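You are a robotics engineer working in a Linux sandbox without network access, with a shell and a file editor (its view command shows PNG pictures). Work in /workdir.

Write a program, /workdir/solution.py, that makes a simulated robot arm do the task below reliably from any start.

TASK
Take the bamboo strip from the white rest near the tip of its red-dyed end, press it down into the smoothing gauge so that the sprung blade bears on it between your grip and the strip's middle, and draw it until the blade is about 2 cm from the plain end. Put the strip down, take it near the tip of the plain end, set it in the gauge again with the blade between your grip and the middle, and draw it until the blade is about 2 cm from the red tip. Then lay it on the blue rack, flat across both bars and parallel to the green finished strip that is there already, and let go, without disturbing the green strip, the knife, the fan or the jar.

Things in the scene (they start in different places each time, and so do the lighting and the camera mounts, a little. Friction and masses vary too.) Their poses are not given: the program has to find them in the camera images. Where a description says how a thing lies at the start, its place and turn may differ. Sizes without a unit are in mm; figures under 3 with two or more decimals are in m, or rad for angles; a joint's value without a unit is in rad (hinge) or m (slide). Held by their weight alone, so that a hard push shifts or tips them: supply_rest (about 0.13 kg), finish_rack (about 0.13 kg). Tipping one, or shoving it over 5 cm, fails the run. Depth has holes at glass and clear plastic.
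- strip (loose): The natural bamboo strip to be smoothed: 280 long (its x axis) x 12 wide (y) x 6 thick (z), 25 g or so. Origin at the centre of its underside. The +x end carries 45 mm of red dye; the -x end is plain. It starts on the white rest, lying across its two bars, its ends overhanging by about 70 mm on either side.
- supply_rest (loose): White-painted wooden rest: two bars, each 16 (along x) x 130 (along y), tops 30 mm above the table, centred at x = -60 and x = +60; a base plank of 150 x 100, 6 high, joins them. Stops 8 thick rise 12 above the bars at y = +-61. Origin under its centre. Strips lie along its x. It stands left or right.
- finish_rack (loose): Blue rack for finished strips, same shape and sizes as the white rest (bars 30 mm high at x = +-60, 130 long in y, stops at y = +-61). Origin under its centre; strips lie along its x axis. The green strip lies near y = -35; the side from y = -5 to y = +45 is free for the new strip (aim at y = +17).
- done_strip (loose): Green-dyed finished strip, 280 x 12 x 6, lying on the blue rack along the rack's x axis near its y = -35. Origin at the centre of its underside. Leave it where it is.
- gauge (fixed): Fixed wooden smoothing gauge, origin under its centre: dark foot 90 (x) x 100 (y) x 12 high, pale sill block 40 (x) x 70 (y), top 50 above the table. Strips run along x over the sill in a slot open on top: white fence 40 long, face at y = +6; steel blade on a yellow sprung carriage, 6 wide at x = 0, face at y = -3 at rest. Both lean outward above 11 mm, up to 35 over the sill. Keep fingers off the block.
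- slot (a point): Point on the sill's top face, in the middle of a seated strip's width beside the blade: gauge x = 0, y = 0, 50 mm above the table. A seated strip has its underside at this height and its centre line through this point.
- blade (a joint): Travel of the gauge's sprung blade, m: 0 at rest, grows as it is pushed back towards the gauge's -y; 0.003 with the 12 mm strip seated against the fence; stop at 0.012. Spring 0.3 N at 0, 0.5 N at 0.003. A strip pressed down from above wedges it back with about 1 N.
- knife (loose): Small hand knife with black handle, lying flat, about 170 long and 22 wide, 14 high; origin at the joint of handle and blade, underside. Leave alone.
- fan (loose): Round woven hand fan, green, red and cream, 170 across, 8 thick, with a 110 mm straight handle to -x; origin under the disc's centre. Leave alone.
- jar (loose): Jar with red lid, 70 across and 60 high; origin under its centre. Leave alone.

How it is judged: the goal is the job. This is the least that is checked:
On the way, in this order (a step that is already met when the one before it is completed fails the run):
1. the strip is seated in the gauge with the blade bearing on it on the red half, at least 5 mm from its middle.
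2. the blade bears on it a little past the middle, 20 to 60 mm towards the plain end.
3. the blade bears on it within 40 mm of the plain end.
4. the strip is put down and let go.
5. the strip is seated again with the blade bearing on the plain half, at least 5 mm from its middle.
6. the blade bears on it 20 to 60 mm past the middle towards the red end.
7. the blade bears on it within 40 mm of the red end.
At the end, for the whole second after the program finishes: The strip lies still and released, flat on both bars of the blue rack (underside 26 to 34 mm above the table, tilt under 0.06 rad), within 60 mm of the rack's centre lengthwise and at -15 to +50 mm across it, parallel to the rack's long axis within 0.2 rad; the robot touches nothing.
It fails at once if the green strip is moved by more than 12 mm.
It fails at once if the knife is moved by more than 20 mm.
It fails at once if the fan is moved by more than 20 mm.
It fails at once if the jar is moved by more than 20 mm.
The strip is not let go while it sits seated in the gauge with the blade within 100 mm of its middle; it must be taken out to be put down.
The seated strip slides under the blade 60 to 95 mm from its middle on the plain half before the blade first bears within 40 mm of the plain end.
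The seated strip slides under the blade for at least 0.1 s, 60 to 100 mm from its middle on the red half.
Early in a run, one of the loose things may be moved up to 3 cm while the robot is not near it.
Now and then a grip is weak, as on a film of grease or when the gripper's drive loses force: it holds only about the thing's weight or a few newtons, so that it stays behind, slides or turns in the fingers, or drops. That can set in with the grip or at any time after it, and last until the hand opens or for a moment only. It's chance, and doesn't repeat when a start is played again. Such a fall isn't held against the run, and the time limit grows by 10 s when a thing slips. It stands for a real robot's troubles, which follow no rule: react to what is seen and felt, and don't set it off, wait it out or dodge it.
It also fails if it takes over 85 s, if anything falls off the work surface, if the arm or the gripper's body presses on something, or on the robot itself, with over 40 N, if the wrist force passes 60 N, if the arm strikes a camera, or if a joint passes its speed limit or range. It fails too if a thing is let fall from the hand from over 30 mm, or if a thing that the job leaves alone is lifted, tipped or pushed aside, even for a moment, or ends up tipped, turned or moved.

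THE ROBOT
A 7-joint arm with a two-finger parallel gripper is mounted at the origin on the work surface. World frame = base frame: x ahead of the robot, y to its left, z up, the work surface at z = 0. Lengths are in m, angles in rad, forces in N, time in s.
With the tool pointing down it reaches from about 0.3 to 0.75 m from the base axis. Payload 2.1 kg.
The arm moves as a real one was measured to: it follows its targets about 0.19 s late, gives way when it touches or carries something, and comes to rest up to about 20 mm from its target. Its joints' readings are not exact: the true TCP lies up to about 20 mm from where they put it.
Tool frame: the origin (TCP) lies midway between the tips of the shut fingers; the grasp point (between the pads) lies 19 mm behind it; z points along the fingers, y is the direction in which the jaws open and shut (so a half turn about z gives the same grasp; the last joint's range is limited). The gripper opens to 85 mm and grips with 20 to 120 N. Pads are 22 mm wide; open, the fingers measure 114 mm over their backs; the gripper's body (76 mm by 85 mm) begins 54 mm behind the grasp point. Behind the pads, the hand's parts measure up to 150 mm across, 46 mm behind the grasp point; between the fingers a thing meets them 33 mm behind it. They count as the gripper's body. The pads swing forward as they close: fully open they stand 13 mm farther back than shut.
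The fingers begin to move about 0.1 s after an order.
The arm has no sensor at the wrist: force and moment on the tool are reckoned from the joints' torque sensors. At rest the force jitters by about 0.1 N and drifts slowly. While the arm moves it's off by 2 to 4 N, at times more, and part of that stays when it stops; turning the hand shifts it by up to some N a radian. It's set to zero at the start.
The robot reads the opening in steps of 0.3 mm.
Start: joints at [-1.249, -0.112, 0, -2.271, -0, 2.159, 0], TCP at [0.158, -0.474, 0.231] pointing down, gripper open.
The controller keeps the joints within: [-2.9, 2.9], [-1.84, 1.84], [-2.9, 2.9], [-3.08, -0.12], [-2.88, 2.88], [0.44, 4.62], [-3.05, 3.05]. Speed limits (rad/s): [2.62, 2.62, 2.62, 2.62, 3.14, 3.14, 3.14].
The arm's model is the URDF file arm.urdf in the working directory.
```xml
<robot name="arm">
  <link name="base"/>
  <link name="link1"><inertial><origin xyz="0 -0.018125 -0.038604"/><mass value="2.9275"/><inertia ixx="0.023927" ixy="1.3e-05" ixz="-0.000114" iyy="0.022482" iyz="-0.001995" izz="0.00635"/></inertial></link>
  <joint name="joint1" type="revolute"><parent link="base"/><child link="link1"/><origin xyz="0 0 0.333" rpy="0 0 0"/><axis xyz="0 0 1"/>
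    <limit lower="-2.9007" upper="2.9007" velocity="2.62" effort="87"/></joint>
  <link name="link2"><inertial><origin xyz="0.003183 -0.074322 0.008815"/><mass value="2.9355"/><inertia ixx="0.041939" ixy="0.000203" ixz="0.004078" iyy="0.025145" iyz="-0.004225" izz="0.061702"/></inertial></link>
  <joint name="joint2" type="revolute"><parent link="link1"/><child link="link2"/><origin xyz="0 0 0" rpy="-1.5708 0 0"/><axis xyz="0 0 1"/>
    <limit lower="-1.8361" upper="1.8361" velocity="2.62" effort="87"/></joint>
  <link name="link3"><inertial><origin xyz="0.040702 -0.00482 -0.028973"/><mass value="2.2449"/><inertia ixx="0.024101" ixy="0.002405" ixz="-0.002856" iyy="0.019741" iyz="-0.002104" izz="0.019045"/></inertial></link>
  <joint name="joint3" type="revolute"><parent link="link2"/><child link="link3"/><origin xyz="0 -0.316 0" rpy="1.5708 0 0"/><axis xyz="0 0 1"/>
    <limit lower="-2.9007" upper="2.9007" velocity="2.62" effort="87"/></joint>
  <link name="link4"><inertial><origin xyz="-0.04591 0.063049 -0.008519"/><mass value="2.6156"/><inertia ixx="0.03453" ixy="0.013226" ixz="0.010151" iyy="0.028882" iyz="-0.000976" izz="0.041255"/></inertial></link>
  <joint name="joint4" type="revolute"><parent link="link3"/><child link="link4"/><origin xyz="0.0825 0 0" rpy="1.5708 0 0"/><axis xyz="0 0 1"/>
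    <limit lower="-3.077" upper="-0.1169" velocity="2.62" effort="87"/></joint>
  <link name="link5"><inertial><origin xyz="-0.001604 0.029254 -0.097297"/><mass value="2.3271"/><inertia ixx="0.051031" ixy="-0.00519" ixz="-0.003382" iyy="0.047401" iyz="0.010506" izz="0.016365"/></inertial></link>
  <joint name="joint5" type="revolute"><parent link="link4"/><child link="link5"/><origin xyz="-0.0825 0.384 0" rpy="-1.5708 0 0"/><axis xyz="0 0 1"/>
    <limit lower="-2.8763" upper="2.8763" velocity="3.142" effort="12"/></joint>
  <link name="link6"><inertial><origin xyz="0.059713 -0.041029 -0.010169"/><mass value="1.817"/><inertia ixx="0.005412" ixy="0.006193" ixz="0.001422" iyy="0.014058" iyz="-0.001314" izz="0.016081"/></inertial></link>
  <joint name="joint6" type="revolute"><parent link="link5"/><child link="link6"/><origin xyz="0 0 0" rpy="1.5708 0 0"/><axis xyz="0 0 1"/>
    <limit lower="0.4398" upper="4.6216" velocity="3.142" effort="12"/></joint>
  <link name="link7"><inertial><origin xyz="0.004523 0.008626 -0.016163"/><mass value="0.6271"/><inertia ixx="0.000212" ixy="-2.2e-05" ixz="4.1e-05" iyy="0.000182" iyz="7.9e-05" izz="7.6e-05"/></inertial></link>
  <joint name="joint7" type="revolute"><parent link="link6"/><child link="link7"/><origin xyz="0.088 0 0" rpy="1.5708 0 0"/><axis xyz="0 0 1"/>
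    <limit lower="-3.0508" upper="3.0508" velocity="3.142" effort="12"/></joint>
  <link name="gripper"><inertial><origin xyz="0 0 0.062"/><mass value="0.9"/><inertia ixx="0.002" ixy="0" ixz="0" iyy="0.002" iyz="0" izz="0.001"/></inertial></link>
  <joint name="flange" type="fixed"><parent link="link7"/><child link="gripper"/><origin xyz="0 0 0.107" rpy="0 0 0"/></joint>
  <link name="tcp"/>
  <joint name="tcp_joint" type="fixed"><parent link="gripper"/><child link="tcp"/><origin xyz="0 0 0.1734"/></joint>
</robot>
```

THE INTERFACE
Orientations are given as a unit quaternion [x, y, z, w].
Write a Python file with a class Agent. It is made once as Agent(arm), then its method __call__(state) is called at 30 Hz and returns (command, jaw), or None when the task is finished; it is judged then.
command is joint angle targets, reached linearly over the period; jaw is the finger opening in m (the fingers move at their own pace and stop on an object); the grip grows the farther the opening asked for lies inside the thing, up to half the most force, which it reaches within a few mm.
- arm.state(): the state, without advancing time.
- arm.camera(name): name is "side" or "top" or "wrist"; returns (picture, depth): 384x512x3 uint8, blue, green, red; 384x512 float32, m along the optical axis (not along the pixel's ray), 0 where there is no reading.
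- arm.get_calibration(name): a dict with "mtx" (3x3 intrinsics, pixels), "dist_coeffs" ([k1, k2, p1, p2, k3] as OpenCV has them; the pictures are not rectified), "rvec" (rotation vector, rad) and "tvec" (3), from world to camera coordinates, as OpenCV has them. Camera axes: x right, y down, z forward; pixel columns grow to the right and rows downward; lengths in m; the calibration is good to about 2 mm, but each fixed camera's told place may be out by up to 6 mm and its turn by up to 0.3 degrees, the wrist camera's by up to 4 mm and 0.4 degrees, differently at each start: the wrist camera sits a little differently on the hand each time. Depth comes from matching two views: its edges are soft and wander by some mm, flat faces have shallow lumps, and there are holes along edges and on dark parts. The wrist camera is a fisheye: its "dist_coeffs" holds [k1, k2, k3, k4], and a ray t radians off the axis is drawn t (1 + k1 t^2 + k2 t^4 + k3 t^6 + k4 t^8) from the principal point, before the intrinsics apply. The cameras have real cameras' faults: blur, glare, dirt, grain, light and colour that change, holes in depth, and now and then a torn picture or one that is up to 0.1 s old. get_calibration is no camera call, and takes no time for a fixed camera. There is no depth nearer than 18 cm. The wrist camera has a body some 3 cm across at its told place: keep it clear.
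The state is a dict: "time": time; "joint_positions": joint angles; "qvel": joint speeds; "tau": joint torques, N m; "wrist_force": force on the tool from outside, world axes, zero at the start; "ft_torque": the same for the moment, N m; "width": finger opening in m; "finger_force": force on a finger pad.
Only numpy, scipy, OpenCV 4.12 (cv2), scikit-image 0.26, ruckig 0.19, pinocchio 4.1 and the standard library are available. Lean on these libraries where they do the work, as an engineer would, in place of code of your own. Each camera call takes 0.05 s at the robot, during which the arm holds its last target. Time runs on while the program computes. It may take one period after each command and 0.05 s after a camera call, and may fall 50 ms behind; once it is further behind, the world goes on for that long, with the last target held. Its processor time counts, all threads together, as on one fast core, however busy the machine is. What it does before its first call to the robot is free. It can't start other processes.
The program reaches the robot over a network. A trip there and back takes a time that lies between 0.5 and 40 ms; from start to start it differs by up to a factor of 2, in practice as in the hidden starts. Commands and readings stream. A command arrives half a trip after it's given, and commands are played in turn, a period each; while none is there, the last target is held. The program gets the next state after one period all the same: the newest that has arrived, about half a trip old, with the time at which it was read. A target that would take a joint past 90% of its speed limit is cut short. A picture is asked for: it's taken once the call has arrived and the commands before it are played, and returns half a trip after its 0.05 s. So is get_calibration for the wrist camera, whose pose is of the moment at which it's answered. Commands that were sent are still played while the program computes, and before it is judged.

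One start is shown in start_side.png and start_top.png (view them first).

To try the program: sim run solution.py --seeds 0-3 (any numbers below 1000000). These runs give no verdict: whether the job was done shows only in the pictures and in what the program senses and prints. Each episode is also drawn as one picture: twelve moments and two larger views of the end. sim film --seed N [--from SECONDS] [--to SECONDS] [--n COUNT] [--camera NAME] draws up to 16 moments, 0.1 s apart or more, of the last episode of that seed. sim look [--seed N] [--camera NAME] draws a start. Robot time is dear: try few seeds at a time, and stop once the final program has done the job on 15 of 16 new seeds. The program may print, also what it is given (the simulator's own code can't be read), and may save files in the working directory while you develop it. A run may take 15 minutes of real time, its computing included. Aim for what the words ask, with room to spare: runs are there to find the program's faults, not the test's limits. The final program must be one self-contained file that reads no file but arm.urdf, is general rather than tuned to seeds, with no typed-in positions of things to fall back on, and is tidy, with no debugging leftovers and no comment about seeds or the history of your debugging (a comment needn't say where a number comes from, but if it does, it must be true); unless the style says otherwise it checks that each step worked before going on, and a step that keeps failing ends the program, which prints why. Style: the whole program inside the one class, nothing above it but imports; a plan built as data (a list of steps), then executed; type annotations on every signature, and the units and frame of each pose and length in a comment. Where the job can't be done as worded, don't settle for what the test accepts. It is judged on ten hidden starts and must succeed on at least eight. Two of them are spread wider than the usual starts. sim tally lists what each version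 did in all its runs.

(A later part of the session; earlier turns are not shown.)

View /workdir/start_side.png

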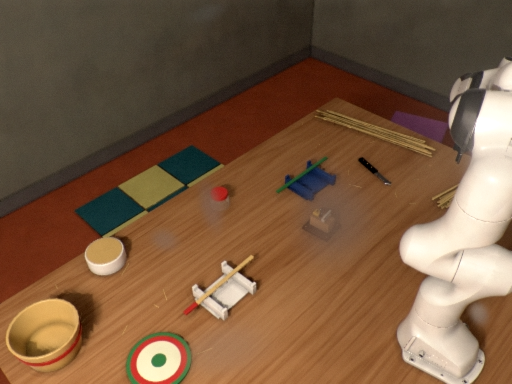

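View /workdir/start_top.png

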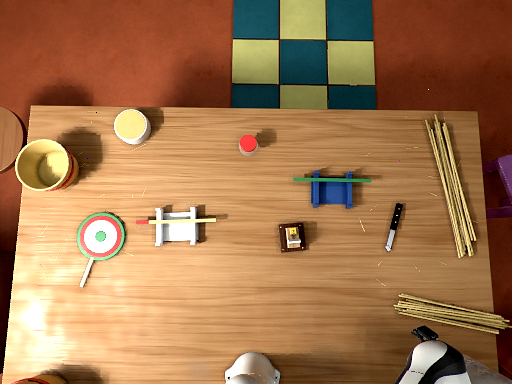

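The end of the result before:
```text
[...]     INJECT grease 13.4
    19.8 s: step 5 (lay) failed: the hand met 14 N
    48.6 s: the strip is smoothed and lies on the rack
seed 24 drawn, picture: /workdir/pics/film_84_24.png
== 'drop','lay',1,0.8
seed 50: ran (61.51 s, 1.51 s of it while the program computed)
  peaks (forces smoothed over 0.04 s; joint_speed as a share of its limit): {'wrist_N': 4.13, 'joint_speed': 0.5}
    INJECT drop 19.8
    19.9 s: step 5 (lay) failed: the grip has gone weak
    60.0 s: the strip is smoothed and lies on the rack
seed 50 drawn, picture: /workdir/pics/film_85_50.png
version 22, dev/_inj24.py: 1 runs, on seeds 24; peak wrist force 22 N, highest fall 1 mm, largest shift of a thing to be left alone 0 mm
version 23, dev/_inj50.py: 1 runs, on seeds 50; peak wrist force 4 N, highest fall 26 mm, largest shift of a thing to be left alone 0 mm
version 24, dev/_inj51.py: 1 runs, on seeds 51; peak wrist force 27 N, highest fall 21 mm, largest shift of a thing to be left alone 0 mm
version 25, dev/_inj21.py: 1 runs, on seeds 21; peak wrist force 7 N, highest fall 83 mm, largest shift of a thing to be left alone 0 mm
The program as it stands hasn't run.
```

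```bash
cd /workdir && cat dev/fz.py; python3 dev/rep.py 51 | cut -c1-170 | head -12;  python3 dev/fz.py 51 6.5 12 3; python3 dev/fz.py 24 18 21.5 2; python3 dev/rep.py 21 | cut -c1-170
```

```text
from rep import *
R,A=load(sys.argv[1]);t0,t1=float(sys.argv[2]),float(sys.argv[3]);st=int(sys.argv[4]) if len(sys.argv)>4 else 4
for l in R['log'][::st]:
    if t0<l['time']<t1:
        L=[k for k in R['looks'] if k['t']<=l['time']][-1];put(A,L['post']);A.seen=l['joint_positions'];H=A.world('hand')
        print('%.2f %s'%(l['time'],l['tag']),(H.translation*1e3).round(1),(np.array(A.slot_on_strip())*1e3).round(1) if A.end else '','F',l['wrist_force'].round(1),'M',(H.rotation.T@l['ft_torque']).round(2),'w %.1f ff %.1f'%(l['width']*1e3,l['finger_force']))
 0   0.0          cpu0.00  | err 0.0 0.0 | cam [-0.  -0.  -0.3] strip [ 568.    84.    30.  1505.3]
 1   4.2 take     cpu0.23 re1.00 st0.92 le0.50 ri0.83 | err 1.4 2.1 | cam [-0.3  0.   0.1] strip [ 566.5   72.    30.  1492.4]
 2   5.4 take     cpu0.02 re0.98 st0.96 le0.67 ri1.00 | err 1.1 2.3 | cam [-0.5  0.   0.2] strip [ 566.1   71.2   30.  1492.6]
 3   6.8 take     cpu0.02 re0.98 st0.94 le0.83 ri1.00 | err 1.3 1.1 | cam [-0.5 -0.   0.4] strip [ 566.    71.    30.  1493.6]
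 4   8.9 recover  cpu0.08 st0.60 | err 0.5 1.4 | tip 18.2 y -0.2 z -4.1 droop -0.011 yaw 0.003
 5  10.4 recover  cpu0.05 st0.62 | err 2.2 3.8 | tip 18.3 y -0.1 z -4.3 droop 0.017 yaw 0.006
 6  11.8 recover  cpu0.05 st0.61 | err 1.2 1.9 | tip 18.6 y 0.0 z -4.5 droop 0.052 yaw 0.008
 7  18.5 take     cpu0.27 re0.96 st0.96 le0.50 ri1.00 | err 1.1 3.8 | cam [-0.8 -0.1 -0.3] strip [ 570.7   38.9   29.2 1468. ]
 8  20.3 take     cpu0.02 re0.91 st1.00 le0.67 ri1.00 | err 1.3 2.2 | cam [-0.7 -0.  -0.2] strip [ 570.7   39.2   29.6 1468. ]
 9  21.4 take     cpu0.02 re0.93 st0.94 le0.83 ri1.00 | err 1.1 0.9 | cam [-0.7 -0.1 -0.1] strip [ 570.7   38.5   29.6 1467.9]
10  23.0 take     cpu0.04 st0.87 | err 1.1 2.2 | tip 20.4 y 0.2 z -4.1 droop 0.009 yaw 0.004
11  24.9 seat     cpu0.08 ga0.85 st1.00 | err 1.3 2.9 | tip 20.3 y -0.0 z -4.3 droop 0.009 yaw 0.004 | slot [32.1  1.  52.6]
6.53 take [574.5 191.4  25.2]  F [0.8 0.5 1.1] M [ 0.22 -0.03  0.06] w 31.9 ff 0.0
6.63 take [574.5 191.4  25.4]  F [0.7 0.8 1.4] M [ 0.14 -0.07  0.02] w 31.9 ff 0.0
6.73 take [574.7 191.3  25.6]  F [0.8 0.6 1. ] M [ 0.26 -0.11  0.06] w 31.9 ff 0.0
6.90 take [574.8 191.1  26.1]  F [0.9 0.6 0.6] M [ 0.22 -0.14  0.05] w 31.9 ff 0.0
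7.00 take [574.8 191.1  26.1]  F [0.8 0.8 0.5] M [ 0.24 -0.17  0.04] w 30.6 ff 0.0
7.10 take [574.8 191.1  26.1]  F [0.7 0.8 0.4] M [ 0.23 -0.17  0.02] w 16.3 ff 0.0
7.20 take [574.9 191.2  26.2]  F [0.3 0.6 1. ] M [ 0.18 -0.16  0.01] w 9.9 ff 59.8
7.30 take [574.9 191.1  26.3]  F [0.6 0.7 0.4] M [ 0.19 -0.16  0.01] w 9.9 ff 59.7
7.40 take [575.  191.1  26.4]  F [0.4 0.9 0.4] M [ 0.13 -0.15 -0.02] w 9.9 ff 59.7
7.50 take [575.2 191.2  26.9]  F [ 0.4  0.5 -0.2] M [ 0.23 -0.05  0.04] w 9.9 ff 59.7
7.60 take [576.6 191.6  31. ]  F [-0.6  0.9 -1.3] M [-0.12 -0.2  -0.16] w 9.9 ff 59.7
7.70 take [577.1 191.8  40.1]  F [-0.3  2.3 -0.8] M [-0.12 -0.53 -0.25] w 9.9 ff 59.7
7.80 take [576.7 191.5  53.6]  F [0.8 0.9 0.5] M [ 0.14 -0.03  0.02] w 9.9 ff 59.7
7.90 take [576.1 191.2  69.6]  F [-0.6  1.4 -0.1] M [-0.03 -0.33 -0.17] w 9.9 ff 59.7
8.00 take [575.8 191.   84.6]  F [0.4 1.2 1.1] M [ 0.15 -0.18 -0.01] w 9.9 ff 59.7
8.10 take [575.6 190.9  95.3]  F [-0.4  1.6  1.2] M [-0.09 -0.38 -0.19] w 10.2 ff 49.1
8.20 recover [575.4 190.8  99.9]  F [0.3 0.7 1.4] M [ 0.09 -0.15 -0.03] w 9.7 ff 62.0
8.30 recover [575.2 190.7  99.8]  F [ 0.   0.6 -0.2] M [ 0.12 -0.15 -0.04] w 9.7 ff 60.7
8.40 recover [574.9 190.7  99.1]  F [-0.6  0.8  0.4] M [-0.16 -0.07 -0.15] w 9.7 ff 60.7
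8.50 recover [574.8 190.6  98.6]  F [-0.8  1.1 -0.7] M [-0.14 -0.26 -0.19] w 9.7 ff 60.7
8.60 recover [574.7 190.6  98.6]  F [-0.8  1.1 -0.5] M [-0.17 -0.28 -0.21] w 9.7 ff 60.7
8.70 recover [574.7 190.6  98.6]  F [-0.8  1.  -0.4] M [-0.11 -0.23 -0.17] w 9.7 ff 60.7
8.80 recover [574.7 190.6  98.6]  F [-0.6  0.9 -0.2] M [-0.08 -0.2  -0.14] w 9.7 ff 60.7
8.90 seat [574.6 190.6  98.4] [-185.8   15.5   56. ] F [-0.7  0.8 -0.2] M [-0.12 -0.18 -0.15] w 9.7 ff 60.7
9.12 seat [574.7 190.6  98.4] [-185.9   15.5   56. ] F [-0.7  1.1 -0.3] M [-0.07 -0.22 -0.13] w 9.7 ff 60.7
9.22 seat [575.  189.6  98.4] [-184.9   15.    56. ] F [-0.2  1.2 -0.1] M [ 0.07 -0.07 -0.05] w 9.7 ff 60.7
9.32 seat [576.  185.1  98.1] [-180.7   14.4   55.7] F [-0.8  2.   0.1] M [-0.2  -0.15 -0.21] w 9.7 ff 60.7
9.42 seat [576.9 175.7  97.3] [-171.3   15.    55.1] F [0.5 2.7 0.1] M [ 0.13 -0.37 -0.11] w 9.7 ff 60.7
9.52 seat [577.6 161.1  96.6] [-156.6   16.4   54.2] F [-1.2  2.6  0. ] M [-0.28 -0.26 -0.3 ] w 9.7 ff 60.7
9.62 recover [581.4 150.2  98.6] [-146.2   16.1   50.8] F [ 0.7 17.7  4.2] M [-0.5   4.36 -0.32] w 9.7 ff 61.0
9.72 recover [586.5 147.6 105. ] [-144.5   14.7   50.6] F [ 2.4 21.1  5.1] M [0.07 6.13 0.08] w 9.7 ff 61.2
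9.82 recover [585.8 148.6 107.8] [-145.4   14.1   54. ] F [0.8 3.1 2.5] M [ 0.07  0.41 -0.03] w 9.7 ff 60.7
9.92 recover [579.7 151.1 102.3] [-146.9   15.9   54.3] F [0.6 2.  0.9] M [ 0.11  0.19 -0.04] w 9.7 ff 60.7
10.02 recover [576.2 153.4  95.4] [-148.6   17.9   50.7] F [-1.2  2.3  1.1] M [-0.24 -0.03 -0.21] w 9.7 ff 60.7
10.12 recover [576.3 152.7  91.9] [-147.9   18.    47.7] F [-0.1  4.2  0.7] M [0.04 1.25 0.02] w 9.7 ff 60.8
10.22 recover [579.7 151.9  94. ] [-147.8   15.3   49.3] F [-0.8  3.3  0.6] M [-0.03  0.61 -0.02] w 9.7 ff 60.8
10.32 recover [582.4 151.   97.2] [-147.5   13.8   51.2] F [-1.3  2.6  0.1] M [-0.22  0.36 -0.17] w 9.7 ff 60.7
10.42 recover [582.9 150.9  98.8] [-147.5   13.6   52.1] F [0.1 2.4 0.6] M [-0.02  0.1  -0.12] w 9.7 ff 60.7
10.58 seat [581.2 151.7  97.9] [-148.    15.7   44.2] F [0.7 2.  0.4] M [-0.07  0.36 -0.13] w 9.7 ff 60.7
10.68 seat [580.5 151.8  97.4] [-147.9   16.3   43.8] F [1.1 3.8 0.8] M [-0.04  0.64 -0.16] w 9.7 ff 60.7
10.78 seat [580.7 151.3  97.7] [-147.5   15.9   44. ] F [1.4 8.2 1.5] M [ 0.01  1.64 -0.12] w 9.7 ff 60.8
10.88 seat [582.3 150.3  99.3] [-146.8   14.8   45.1] F [ 0.7 13.3  3.2] M [-0.12  3.19 -0.12] w 9.7 ff 60.9
10.98 recover [585.2 148.6 102.5] [-145.7   13.5   46.3] F [ 2.8 21.2  3.8] M [0.43 5.19 0.15] w 9.7 ff 61.1
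11.08 recover [589.1 146.5 107. ] [-144.3   13.4   46.6] F [ 3.7 28.5  7.9] M [0.22 7.78 0.16] w 9.7 ff 61.4
11.18 recover [589.  147.9 109. ] [-145.7   13.8   47.9] F [1.2 3.3 1.9] M [0.44 1.02 0.2 ] w 9.7 ff 60.7
11.28 recover [583.7 150.  104.4] [-146.7   14.8   47.8] F [-0.2  2.6  0.6] M [-0.09  0.71 -0.1 ] w 9.7 ff 60.7
11.38 recover [580.9 151.4  99. ] [-147.8   14.7   45.2] F [0.  4.2 0.1] M [-0.2   0.47 -0.23] w 9.7 ff 60.7
11.48 recover [581.2 152.   96.3] [-148.4   14.3   43.3] F [-0.5  3.6  0.4] M [-0.03  0.57 -0.09] w 9.7 ff 60.7
11.58 recover [583.5 151.6  95.9] [-148.4   13.5   46. ] F [-0.5  5.5  0.7] M [-0.18  0.97 -0.14] w 9.7 ff 60.7
11.68 recover [584.6 151.   97.7] [-147.9   13.6   50.8] F [-0.6  4.1  0.1] M [-0.15  1.18 -0.11] w 9.7 ff 60.8
11.78 recover [584.6 150.9  98.4] [-147.8   13.7   52.3] F [-0.2  4.  -0.5] M [-0.08  1.22 -0.08] w 9.7 ff 60.7
11.95 recover [583.6 150.9  97.4] [-148.1   15.    42.5] F [0.1 1.3 1. ] M [ 0.03 -0.16 -0.07] w 15.8 ff 0.0
18.13 lift_out [423.  316.6  97.5] [-124.8    0.4    4.5] F [ 1.9  0.6 -0.6] M [-0.04  0.1  -0.3 ] w 12.0 ff 60.0
18.20 lift_out [422.9 316.5  96.9] [-124.7    0.5    4. ] F [ 2.3  0.1 -0.4] M [-0.11  0.07 -0.32] w 12.0 ff 60.0
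18.27 lift_out [422.5 317.4  96.5] [-125.2   -0.6    5.7] F [ 2.7 -3.5 -0.3] M [-0.06 -0.19 -0.37] w 12.0 ff 60.0
18.33 lift_out [421.8 317.6  96.2] [-123.7   -1.1   17.5] F [ 1.1 -2.8 -1. ] M [ 0.03  0.06 -0.18] w 12.0 ff 60.0
18.40 lift_out [421.8 316.5  96.9] [-121.1   -0.3   36.7] F [ 2.5  0.2 -1.1] M [-0.05  0.39 -0.44] w 12.0 ff 60.0
18.47 lift_out [422.7 315.7  98.5] [-120.1    0.5   52.9] F [ 1.7  1.4 -0.3] M [-0.01  0.25 -0.32] w 12.0 ff 60.0
18.53 lift_out [423.2 317.4  99.5] [-121.9    0.9   58.6] F [ 2.1  1.1 -0.7] M [-0.05  0.34 -0.33] w 12.0 ff 60.0
18.60 lift_out [423.1 319.6  99.2] [-124.2    0.9   58.2] F [ 3.6  0.6 -0.5] M [-0.1   0.35 -0.55] w 12.0 ff 60.0
18.67 lift_out [422.5 321.2  98.4] [-125.7    1.6   55.3] F [ 3.8 -0.5  0.2] M [-0.15  0.2  -0.63] w 12.0 ff 60.0
18.73 lay [423.1 320.9  97.3] [-126.1    2.7   47.7] F [ 3.5 -0.7 -0. ] M [-0.1   0.33 -0.59] w 12.0 ff 60.0
18.87 lay [424.1 318.3  95.8] [-123.6    1.9   45.3] F [ 3.1 -1.4  0.4] M [-0.06  0.18 -0.48] w 12.0 ff 60.0
18.93 lay [424.4 317.3  95.7] [-122.6    1.9   45.3] F [ 2.3 -0.6  0.6] M [-0.03  0.17 -0.4 ] w 12.0 ff 60.0
19.00 lay [424.8 316.8  96. ] [-122.1    1.5   45.7] F [ 2.4 -0.8 -0.2] M [-0.02  0.32 -0.39] w 12.0 ff 60.0
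19.07 lay [425.3 316.   96.5] [-121.3    1.1   46.3] F [1.8 0.3 0.1] M [ 0.06  0.33 -0.31] w 12.0 ff 60.0
19.13 lay [426.2 313.9  97.1] [-119.1    0.8   47.1] F [1.4 0.6 1. ] M [ 0.1   0.24 -0.29] w 12.0 ff 60.0
19.20 lay [427.7 309.3  97.6] [-114.6    0.1   48. ] F [0.7 0.4 0.1] M [ 0.17  0.38 -0.19] w 12.0 ff 60.0
19.27 lay [430.5 301.8  97.7] [-107.    -1.6   48.9] F [ 0.9  0.7 -0.6] M [ 0.19  0.46 -0.22] w 12.0 ff 60.0
19.33 lay [434.8 291.5  97.6] [-96.7  -4.6  49.2] F [1.1 0.6 0.2] M [ 0.32  0.38 -0.23] w 12.0 ff 60.0
19.40 lay [440.6 278.6  97.3] [-83.8  -9.   49.2] F [-0.4  0.6 -0.8] M [0.41 0.49 0.03] w 12.0 ff 60.0
19.47 lay [447.6 263.8  96.8] [-68.9 -14.6  48.9] F [-0.1  1.2 -0.8] M [0.51 0.56 0.03] w 12.0 ff 60.0
19.53 lay [454.7 247.5  96.3] [-52.6 -20.2  48.6] F [-0.8  1.   0.4] M [1.06 0.5  0.13] w 12.0 ff 60.0
19.60 lay [460.9 230.5  95.6] [-35.7 -24.7  48.3] F [-3.6  1.4  0.2] M [1.78 0.67 0.55] w 12.0 ff 60.0
19.67 lay [466.1 213.3  94.8] [-18.6 -28.5  47.8] F [-6.   2.   0.4] M [2.68 1.   0.83] w 12.0 ff 60.0
19.73 lay [470.7 196.7  93.7] [ -2.1 -32.3  47.1] F [-9.9  3.6  0.4] M [3.93 1.5  1.09] w 12.2 ff 60.0
19.80 recover [475.6 181.8  92.7] [ 12.8 -36.7  46.3] F [-14.    7.5   0.9] M [5.71 2.3  1.44] w 12.2 ff 60.0
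19.87 recover [479.8 169.3  92.2] [ 25.1 -40.6  45.8] F [-19.5  11.    4. ] M [7.68 3.03 2.11] w 12.2 ff 60.0
19.93 recover [475.4 165.8  90.4] [ 28.3 -34.4  43.7] F [-11.7  -0.6   0.6] M [4.98 0.59 1.22] w 12.2 ff 60.0
20.00 recover [468.2 171.9  88. ] [ 22.1 -27.   41.8] F [-2.9 -2.3 -1.3] M [1.7  0.24 0.06] w 12.2 ff 60.0
20.07 set_down [464.1 183.3  87.9] [ 10.8 -23.1  42. ] F [-1.7 -0.6 -2. ] M [ 0.99  0.51 -0.07] w 12.2 ff 60.0
20.13 set_down [463.8 194.5  89.2] [ -0.2 -23.8  43.3] F [-1.8  1.  -1.5] M [ 0.98  0.55 -0.  ] w 12.2 ff 60.0
20.20 set_down [464.2 202.7  90.9] [ -8.2 -25.5  44.7] F [-2.5  0.8  0. ] M [1.14 0.46 0.07] w 12.2 ff 60.0
20.27 set_down [465.5 205.3  92.4] [-10.8 -26.9  45.9] F [-2.9  0.6  0.8] M [1.3  0.73 0.2 ] w 12.2 ff 60.0
20.33 set_down [467.7 204.   93.4] [ -9.5 -28.2  46.4] F [-2.8  1.  -0.2] M [1.46 0.83 0.25] w 12.2 ff 60.0
20.40 set_down [469.7 201.6  94. ] [ -7.2 -28.8  46.3] F [-3.2  1.1 -1. ] M [1.56 0.93 0.37] w 12.2 ff 60.0
20.47 set_down [471.1 200.6  94.1] [ -6.4 -29.   45.8] F [-2.8 -0.7 -1.2] M [1.59 0.39 0.29] w 12.2 ff 60.0
20.53 set_down [471.8 202.9  93.5] [ -8.7 -28.8  44.6] F [-2.1 -2.  -1. ] M [1.44 0.21 0.17] w 12.2 ff 60.0
20.60 set_down [472.6 210.6  93. ] [-16.4 -29.   42.8] F [-2.7 -3.1 -1. ] M [1.29 0.14 0.26] w 12.2 ff 60.0
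20.67 set_down [474.  224.3  92.6] [-30.2 -29.7  40. ] F [-2.1 -2.6 -1.1] M [1.1  0.19 0.23] w 12.2 ff 60.0
20.73 set_down [475.7 242.3  92.7] [-48.3 -30.4  36.3] F [-0.9 -1.2 -0.4] M [0.84 0.09 0.12] w 12.2 ff 60.0
20.80 set_down [477.5 262.1  93. ] [-68.3 -30.8  31.9] F [-0.4 -2.5 -0.4] M [0.63 0.12 0.01] w 12.2 ff 60.0
20.87 set_down [479.5 281.3  93.1] [-87.9 -30.9  26.9] F [-0.2 -1.5  0.5] M [ 0.5  -0.01 -0.05] w 12.2 ff 60.0
20.93 set_down [481.5 298.5  93. ] [-105.6  -30.9   21.2] F [ 0.2 -1.  -0.3] M [ 0.59  0.11 -0.01] w 12.2 ff 60.0
21.00 set_down [483.3 313.5  92.2] [-121.3  -30.1   14.9] F [-0.4 -0.2  0.2] M [0.5  0.02 0.13] w 12.2 ff 60.0
21.07 set_down [485.4 327.   91.3] [-135.6  -29.8    8. ] F [ 0.7 -0.8 -0.5] M [ 0.42  0.01 -0.04] w 12.2 ff 60.0
21.13 set_down [487.5 339.7  90.3] [-149.2  -29.7    0.9] F [ 1.  -0.   0.4] M [ 0.4  -0.11  0.01] w 12.2 ff 60.0
21.20 set_down [489.7 352.1  89.7] [-162.5  -31.    -6.1] F [ 1.2 -1.6 -0.2] M [-0.15 -0.06 -0.23] w 12.0 ff 60.0
21.27 set_down [491.7 364.2  89.4] [-175.4  -32.7  -12.7] F [ 1.5 -1.6 -1.6] M [-0.1   0.17 -0.28] w 12.0 ff 60.0
21.33 set_down [492.3 375.   89.3] [-187.   -32.8  -18.1] F [ 0.9 -0.8 -1.5] M [-0.    0.2  -0.14] w 12.0 ff 60.0
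21.40 set_down [491.8 383.7  89.2] [-196.4  -31.1  -22.3] F [ 0.4 -0.9 -0.3] M [ 0.07  0.01 -0.1 ] w 12.0 ff 60.0
21.47 set_down [490.9 389.9  89. ] [-203.2  -29.   -25.4] F [ 1.4 -0.4 -0.1] M [ 0.04  0.   -0.3 ] w 12.0 ff 60.0
 0   0.0          cpu0.00  | err 0.0 0.0 | cam [-0.  -0.  -0.1] strip [ 636.   144.    30.  1178.1]
 1   4.6 take     cpu0.56 re1.00 st0.84 le0.83 ri0.83 | err 1.7 0.9 | cam [0.5 0.8 3.3] strip [ 633.5  138.3   30.  1153. ]
 2   6.0 take     cpu0.04 re0.91 st0.92 le1.00 ri1.00 | err 1.0 3.5 | cam [0.4 0.7 3.6] strip [ 633.3  137.9   30.  1153.5]
 3   7.4 take     cpu0.02 re0.95 st0.93 le1.00 ri1.00 | err 1.7 2.4 | cam [0.3 0.7 3.7] strip [ 633.4  137.1   30.  1155.1]
 4  13.3 take     cpu0.28 re0.93 st0.84 le1.00 ri1.00 | err 1.0 3.1 | cam [0.4 0.5 3.9] strip [ 634.1  137.8   29.8 1148.6]
 5  14.6 take     cpu0.02 re0.86 st0.96 le1.00 ri1.00 | err 1.1 2.2 | cam [0.5 0.5 3.9] strip [ 634.   138.2   29.7 1150.2]
 6  15.5 take     cpu0.03 re0.94 st0.98 le1.00 ri1.00 | err 0.8 2.3 | cam [0.5 0.5 4. ] strip [ 634.1  138.2   29.8 1150.8]
 7  17.1 take     cpu0.05 st0.96 | err 0.6 2.5 | tip 20.2 y -0.0 z -2.6 droop 0.074 yaw -0.001
 8  17.8 take     cpu0.05 st0.96 | err 0.2 5.7 | tip 20.3 y -0.0 z -2.4 droop 0.073 yaw -0.001
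 9  27.8 take     cpu0.18 st0.91 le1.00 ri1.00 | err 1.0 2.5 | cam [0.3 0.4 3.7] strip [ 545.1   92.3   -0.1 1239. ]
10  29.0 take     cpu0.02 st0.95 le1.00 ri1.00 | err 0.9 2.7 | cam [0.4 0.3 3.7] strip [ 544.6   93.4   -0.1 1237.6]
11  29.8 take     cpu0.01 st0.98 le1.00 ri1.00 | err 0.6 1.6 | cam [0.5 0.2 3.8] strip [ 544.6   93.5   -0.1 1238.9]
12  31.6 take     cpu0.04 st0.96 | err 1.0 3.2 | tip 20.3 y 0.4 z 0.9 droop 0.009 yaw -0.002
13  33.2 lay      cpu0.13 re0.87 st0.98 | err 1.5 2.8 | tip 20.2 y 0.4 z 0.8 droop 0.012 yaw -0.002
14  34.4 recover  cpu0.04 st0.98 | err 0.8 4.3 | tip 20.0 y 0.2 z 1.3 droop 0.183 yaw -0.001
15  35.0 recover  cpu0.20 st1.00 | err 2.2 5.0 | tip 20.1 y 0.2 z 1.5 droop 0.182 yaw -0.001
16  36.0 lay      cpu0.23 re0.92 st0.98 | err 1.3 2.1 | tip 20.2 y 0.2 z 1.8 droop 0.180 yaw -0.000
17  37.2 lay      cpu0.05 re0.95 st0.96 | err 0.5 1.3 | tip 20.2 y 0.2 z 1.9 droop 0.180 yaw -0.001
18  39.6 lay      cpu0.05 re0.90 st0.92 | err 0.9 2.6 | cam [0.1 0.3 3.7] strip [ 651.   138.2   30.  1192.6]
19  42.3 lay      cpu0.28 re1.00 st0.87 le1.00 ri1.00 | err 0.4 2.2 | cam [0.1 0.3 3.7] strip [ 650.9  134.4   30.  1193.2]
20  43.5 lay      cpu0.02 re0.90 st0.94 le1.00 ri1.00 | err 1.0 3.3 | cam [0.1 0.3 3.8] strip [ 651.   134.5   30.  1194.2]
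21  44.9 lay      cpu0.02 re0.94 st0.96 le1.00 ri1.00 | err 1.5 2.5 | cam [0.1 0.3 3.8] strip [ 651.   134.5   29.9 1194.8]
22  46.5 lay      cpu0.04 st0.98 | err 1.4 2.3 | tip 20.1 y -0.1 z -4.0 droop 0.005 yaw -0.002
23  48.7 seat     cpu0.08 ga1.00 st0.98 | err 1.7 3.2 | tip 20.0 y -0.1 z -4.2 droop 0.003 yaw -0.003 | slot [29.7 -5.3 54.2]
24  49.7 seat     cpu0.05 ga1.00 st0.97 | err 0.9 1.9 | tip 19.9 y -0.0 z -4.4 droop 0.003 yaw -0.002 | slot [35.7  0.1 21.8]
25  50.7 seat     cpu0.06 ga1.00 st1.00 | err 0.9 2.6 | tip 19.6 y -0.1 z -4.5 droop -0.015 yaw -0.000 | slot [35.5 -0.   0.6]
26  52.1 draw     cpu0.05 ga0.97 st0.98 | err 0.8 2.8 | tip 19.6 y -0.1 z -4.5 droop -0.018 yaw -0.000 | slot [-9.9 -0.1  0.5]
27  53.8 draw     cpu0.05 ga0.95 st1.00 | err 0.4 1.7 | tip 19.5 y -0.1 z -4.5 droop -0.020 yaw -0.003 | slot [-65.2  -0.2   0.7]
28  55.5 draw     cpu0.05 ga0.98 st0.97 | err 0.4 1.1 | tip 19.5 y -0.0 z -4.5 droop -0.021 yaw -0.004 | slot [-120.4   -0.     0.6]
29  56.9 lift_out cpu0.04 st0.86 | err 1.4 4.5 | tip 19.8 y 0.0 z -4.5 droop 0.001 yaw -0.003
30  59.0 lay      cpu0.13 re0.98 st0.94 | err 2.3 3.0 | tip 19.7 y -0.0 z -4.6 droop 0.003 yaw -0.002
31  60.2 lay      cpu0.05 re0.90 st0.96 | err 0.9 2.5 | tip 19.7 y 0.0 z -4.6 droop 0.002 yaw -0.002
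32  62.6 lay      cpu0.06 re0.95 st0.79 | err 0.1 1.2 | cam [-0.3  0.3  2.8] strip [ 650.1  135.1   30.  1192.8]
33  66.0 take     cpu0.26 re0.81 st0.86 le1.00 ri1.00 | err 0.7 2.9 | cam [-0.3  0.3  2.8] strip [ 651.2  139.1   30.  1194.6]
34  67.3 take     cpu0.02 re0.87 st0.94 le1.00 ri0.67 | err 0.4 1.7 | cam [-0.3  0.3  2.8] strip [ 651.4  139.    30.  1194.5]
35  68.2 take     cpu0.02 re0.93 st0.94 le1.00 ri0.67 | err 0.9 2.5 | cam [-0.3  0.3  2.8] strip [ 651.4  138.8   30.  1194.3]
36  69.8 take     cpu0.04 st0.98 | err 1.2 3.1 | tip 20.9 y 0.3 z -3.3 droop 0.009 yaw -0.001
37  71.8 seat     cpu0.08 ga0.96 st0.82 | err 1.2 2.1 | tip 21.0 y 0.2 z -3.1 droop 0.007 yaw -0.001 | slot [30.8  0.1 53. ]
38  72.8 seat     cpu0.10 ga1.00 st0.87 | err 1.1 3.3 | tip 21.1 y 0.2 z -3.1 droop 0.007 yaw -0.002 | slot [34.7 -0.7 22.1]
39  73.9 seat     cpu0.10 ga1.00 st0.91 | err 1.0 2.8 | tip 20.9 y 0.2 z -3.0 droop -0.019 yaw -0.005 | slot [34.5  0.   1.6]
40  75.3 draw     cpu0.05 ga0.88 st0.95 | err 0.9 2.3 | tip 20.9 y 0.2 z -3.0 droop -0.019 yaw -0.004 | slot [-9.7 -0.6  1.1]
41  77.0 draw     cpu0.11 ga0.78 st0.90 | err 0.7 1.4 | tip 20.9 y 0.2 z -3.0 droop -0.016 yaw -0.000 | slot [-65.6   0.1   0.9]
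42  78.6 draw     cpu0.06 ga0.83 st0.95 | err 0.3 0.8 | tip 20.9 y 0.2 z -2.9 droop -0.018 yaw 0.002 | slot [-120.8   -0.1    1.1]
43  80.1 lift_out cpu0.06 st0.91 | err 1.1 5.9 | tip 21.0 y 0.2 z -2.9 droop 0.007 yaw -0.000
44  82.3 lay      cpu0.26 ra0.79 gr0.76 st0.83 | err 2.4 2.9 | tip 21.1 y 0.2 z -3.1 droop 0.005 yaw -0.002
45  83.6 lay      cpu0.07 ra0.65 gr0.93 st0.91 | err 1.0 2.4 | tip 21.5 y 0.2 z -3.0 droop 0.002 yaw -0.000
46  86.0 lay      cpu0.07 ra0.84 gr0.76 st1.00 | err 0.8 1.4 | cam [-0.3  0.3  2.7] strip [ 625.8 -189.7   30.  1630.8]
[(0.4, 'take'), (8.0, 'recover'), (8.3, 'set_down'), (10.3, 'take'), (10.3, 'find_strip'), (11.7, 'FIND'), (17.8, 'seat'), (18.6, 'recover'), (18.9, 'set_down'), (22.8, '
```

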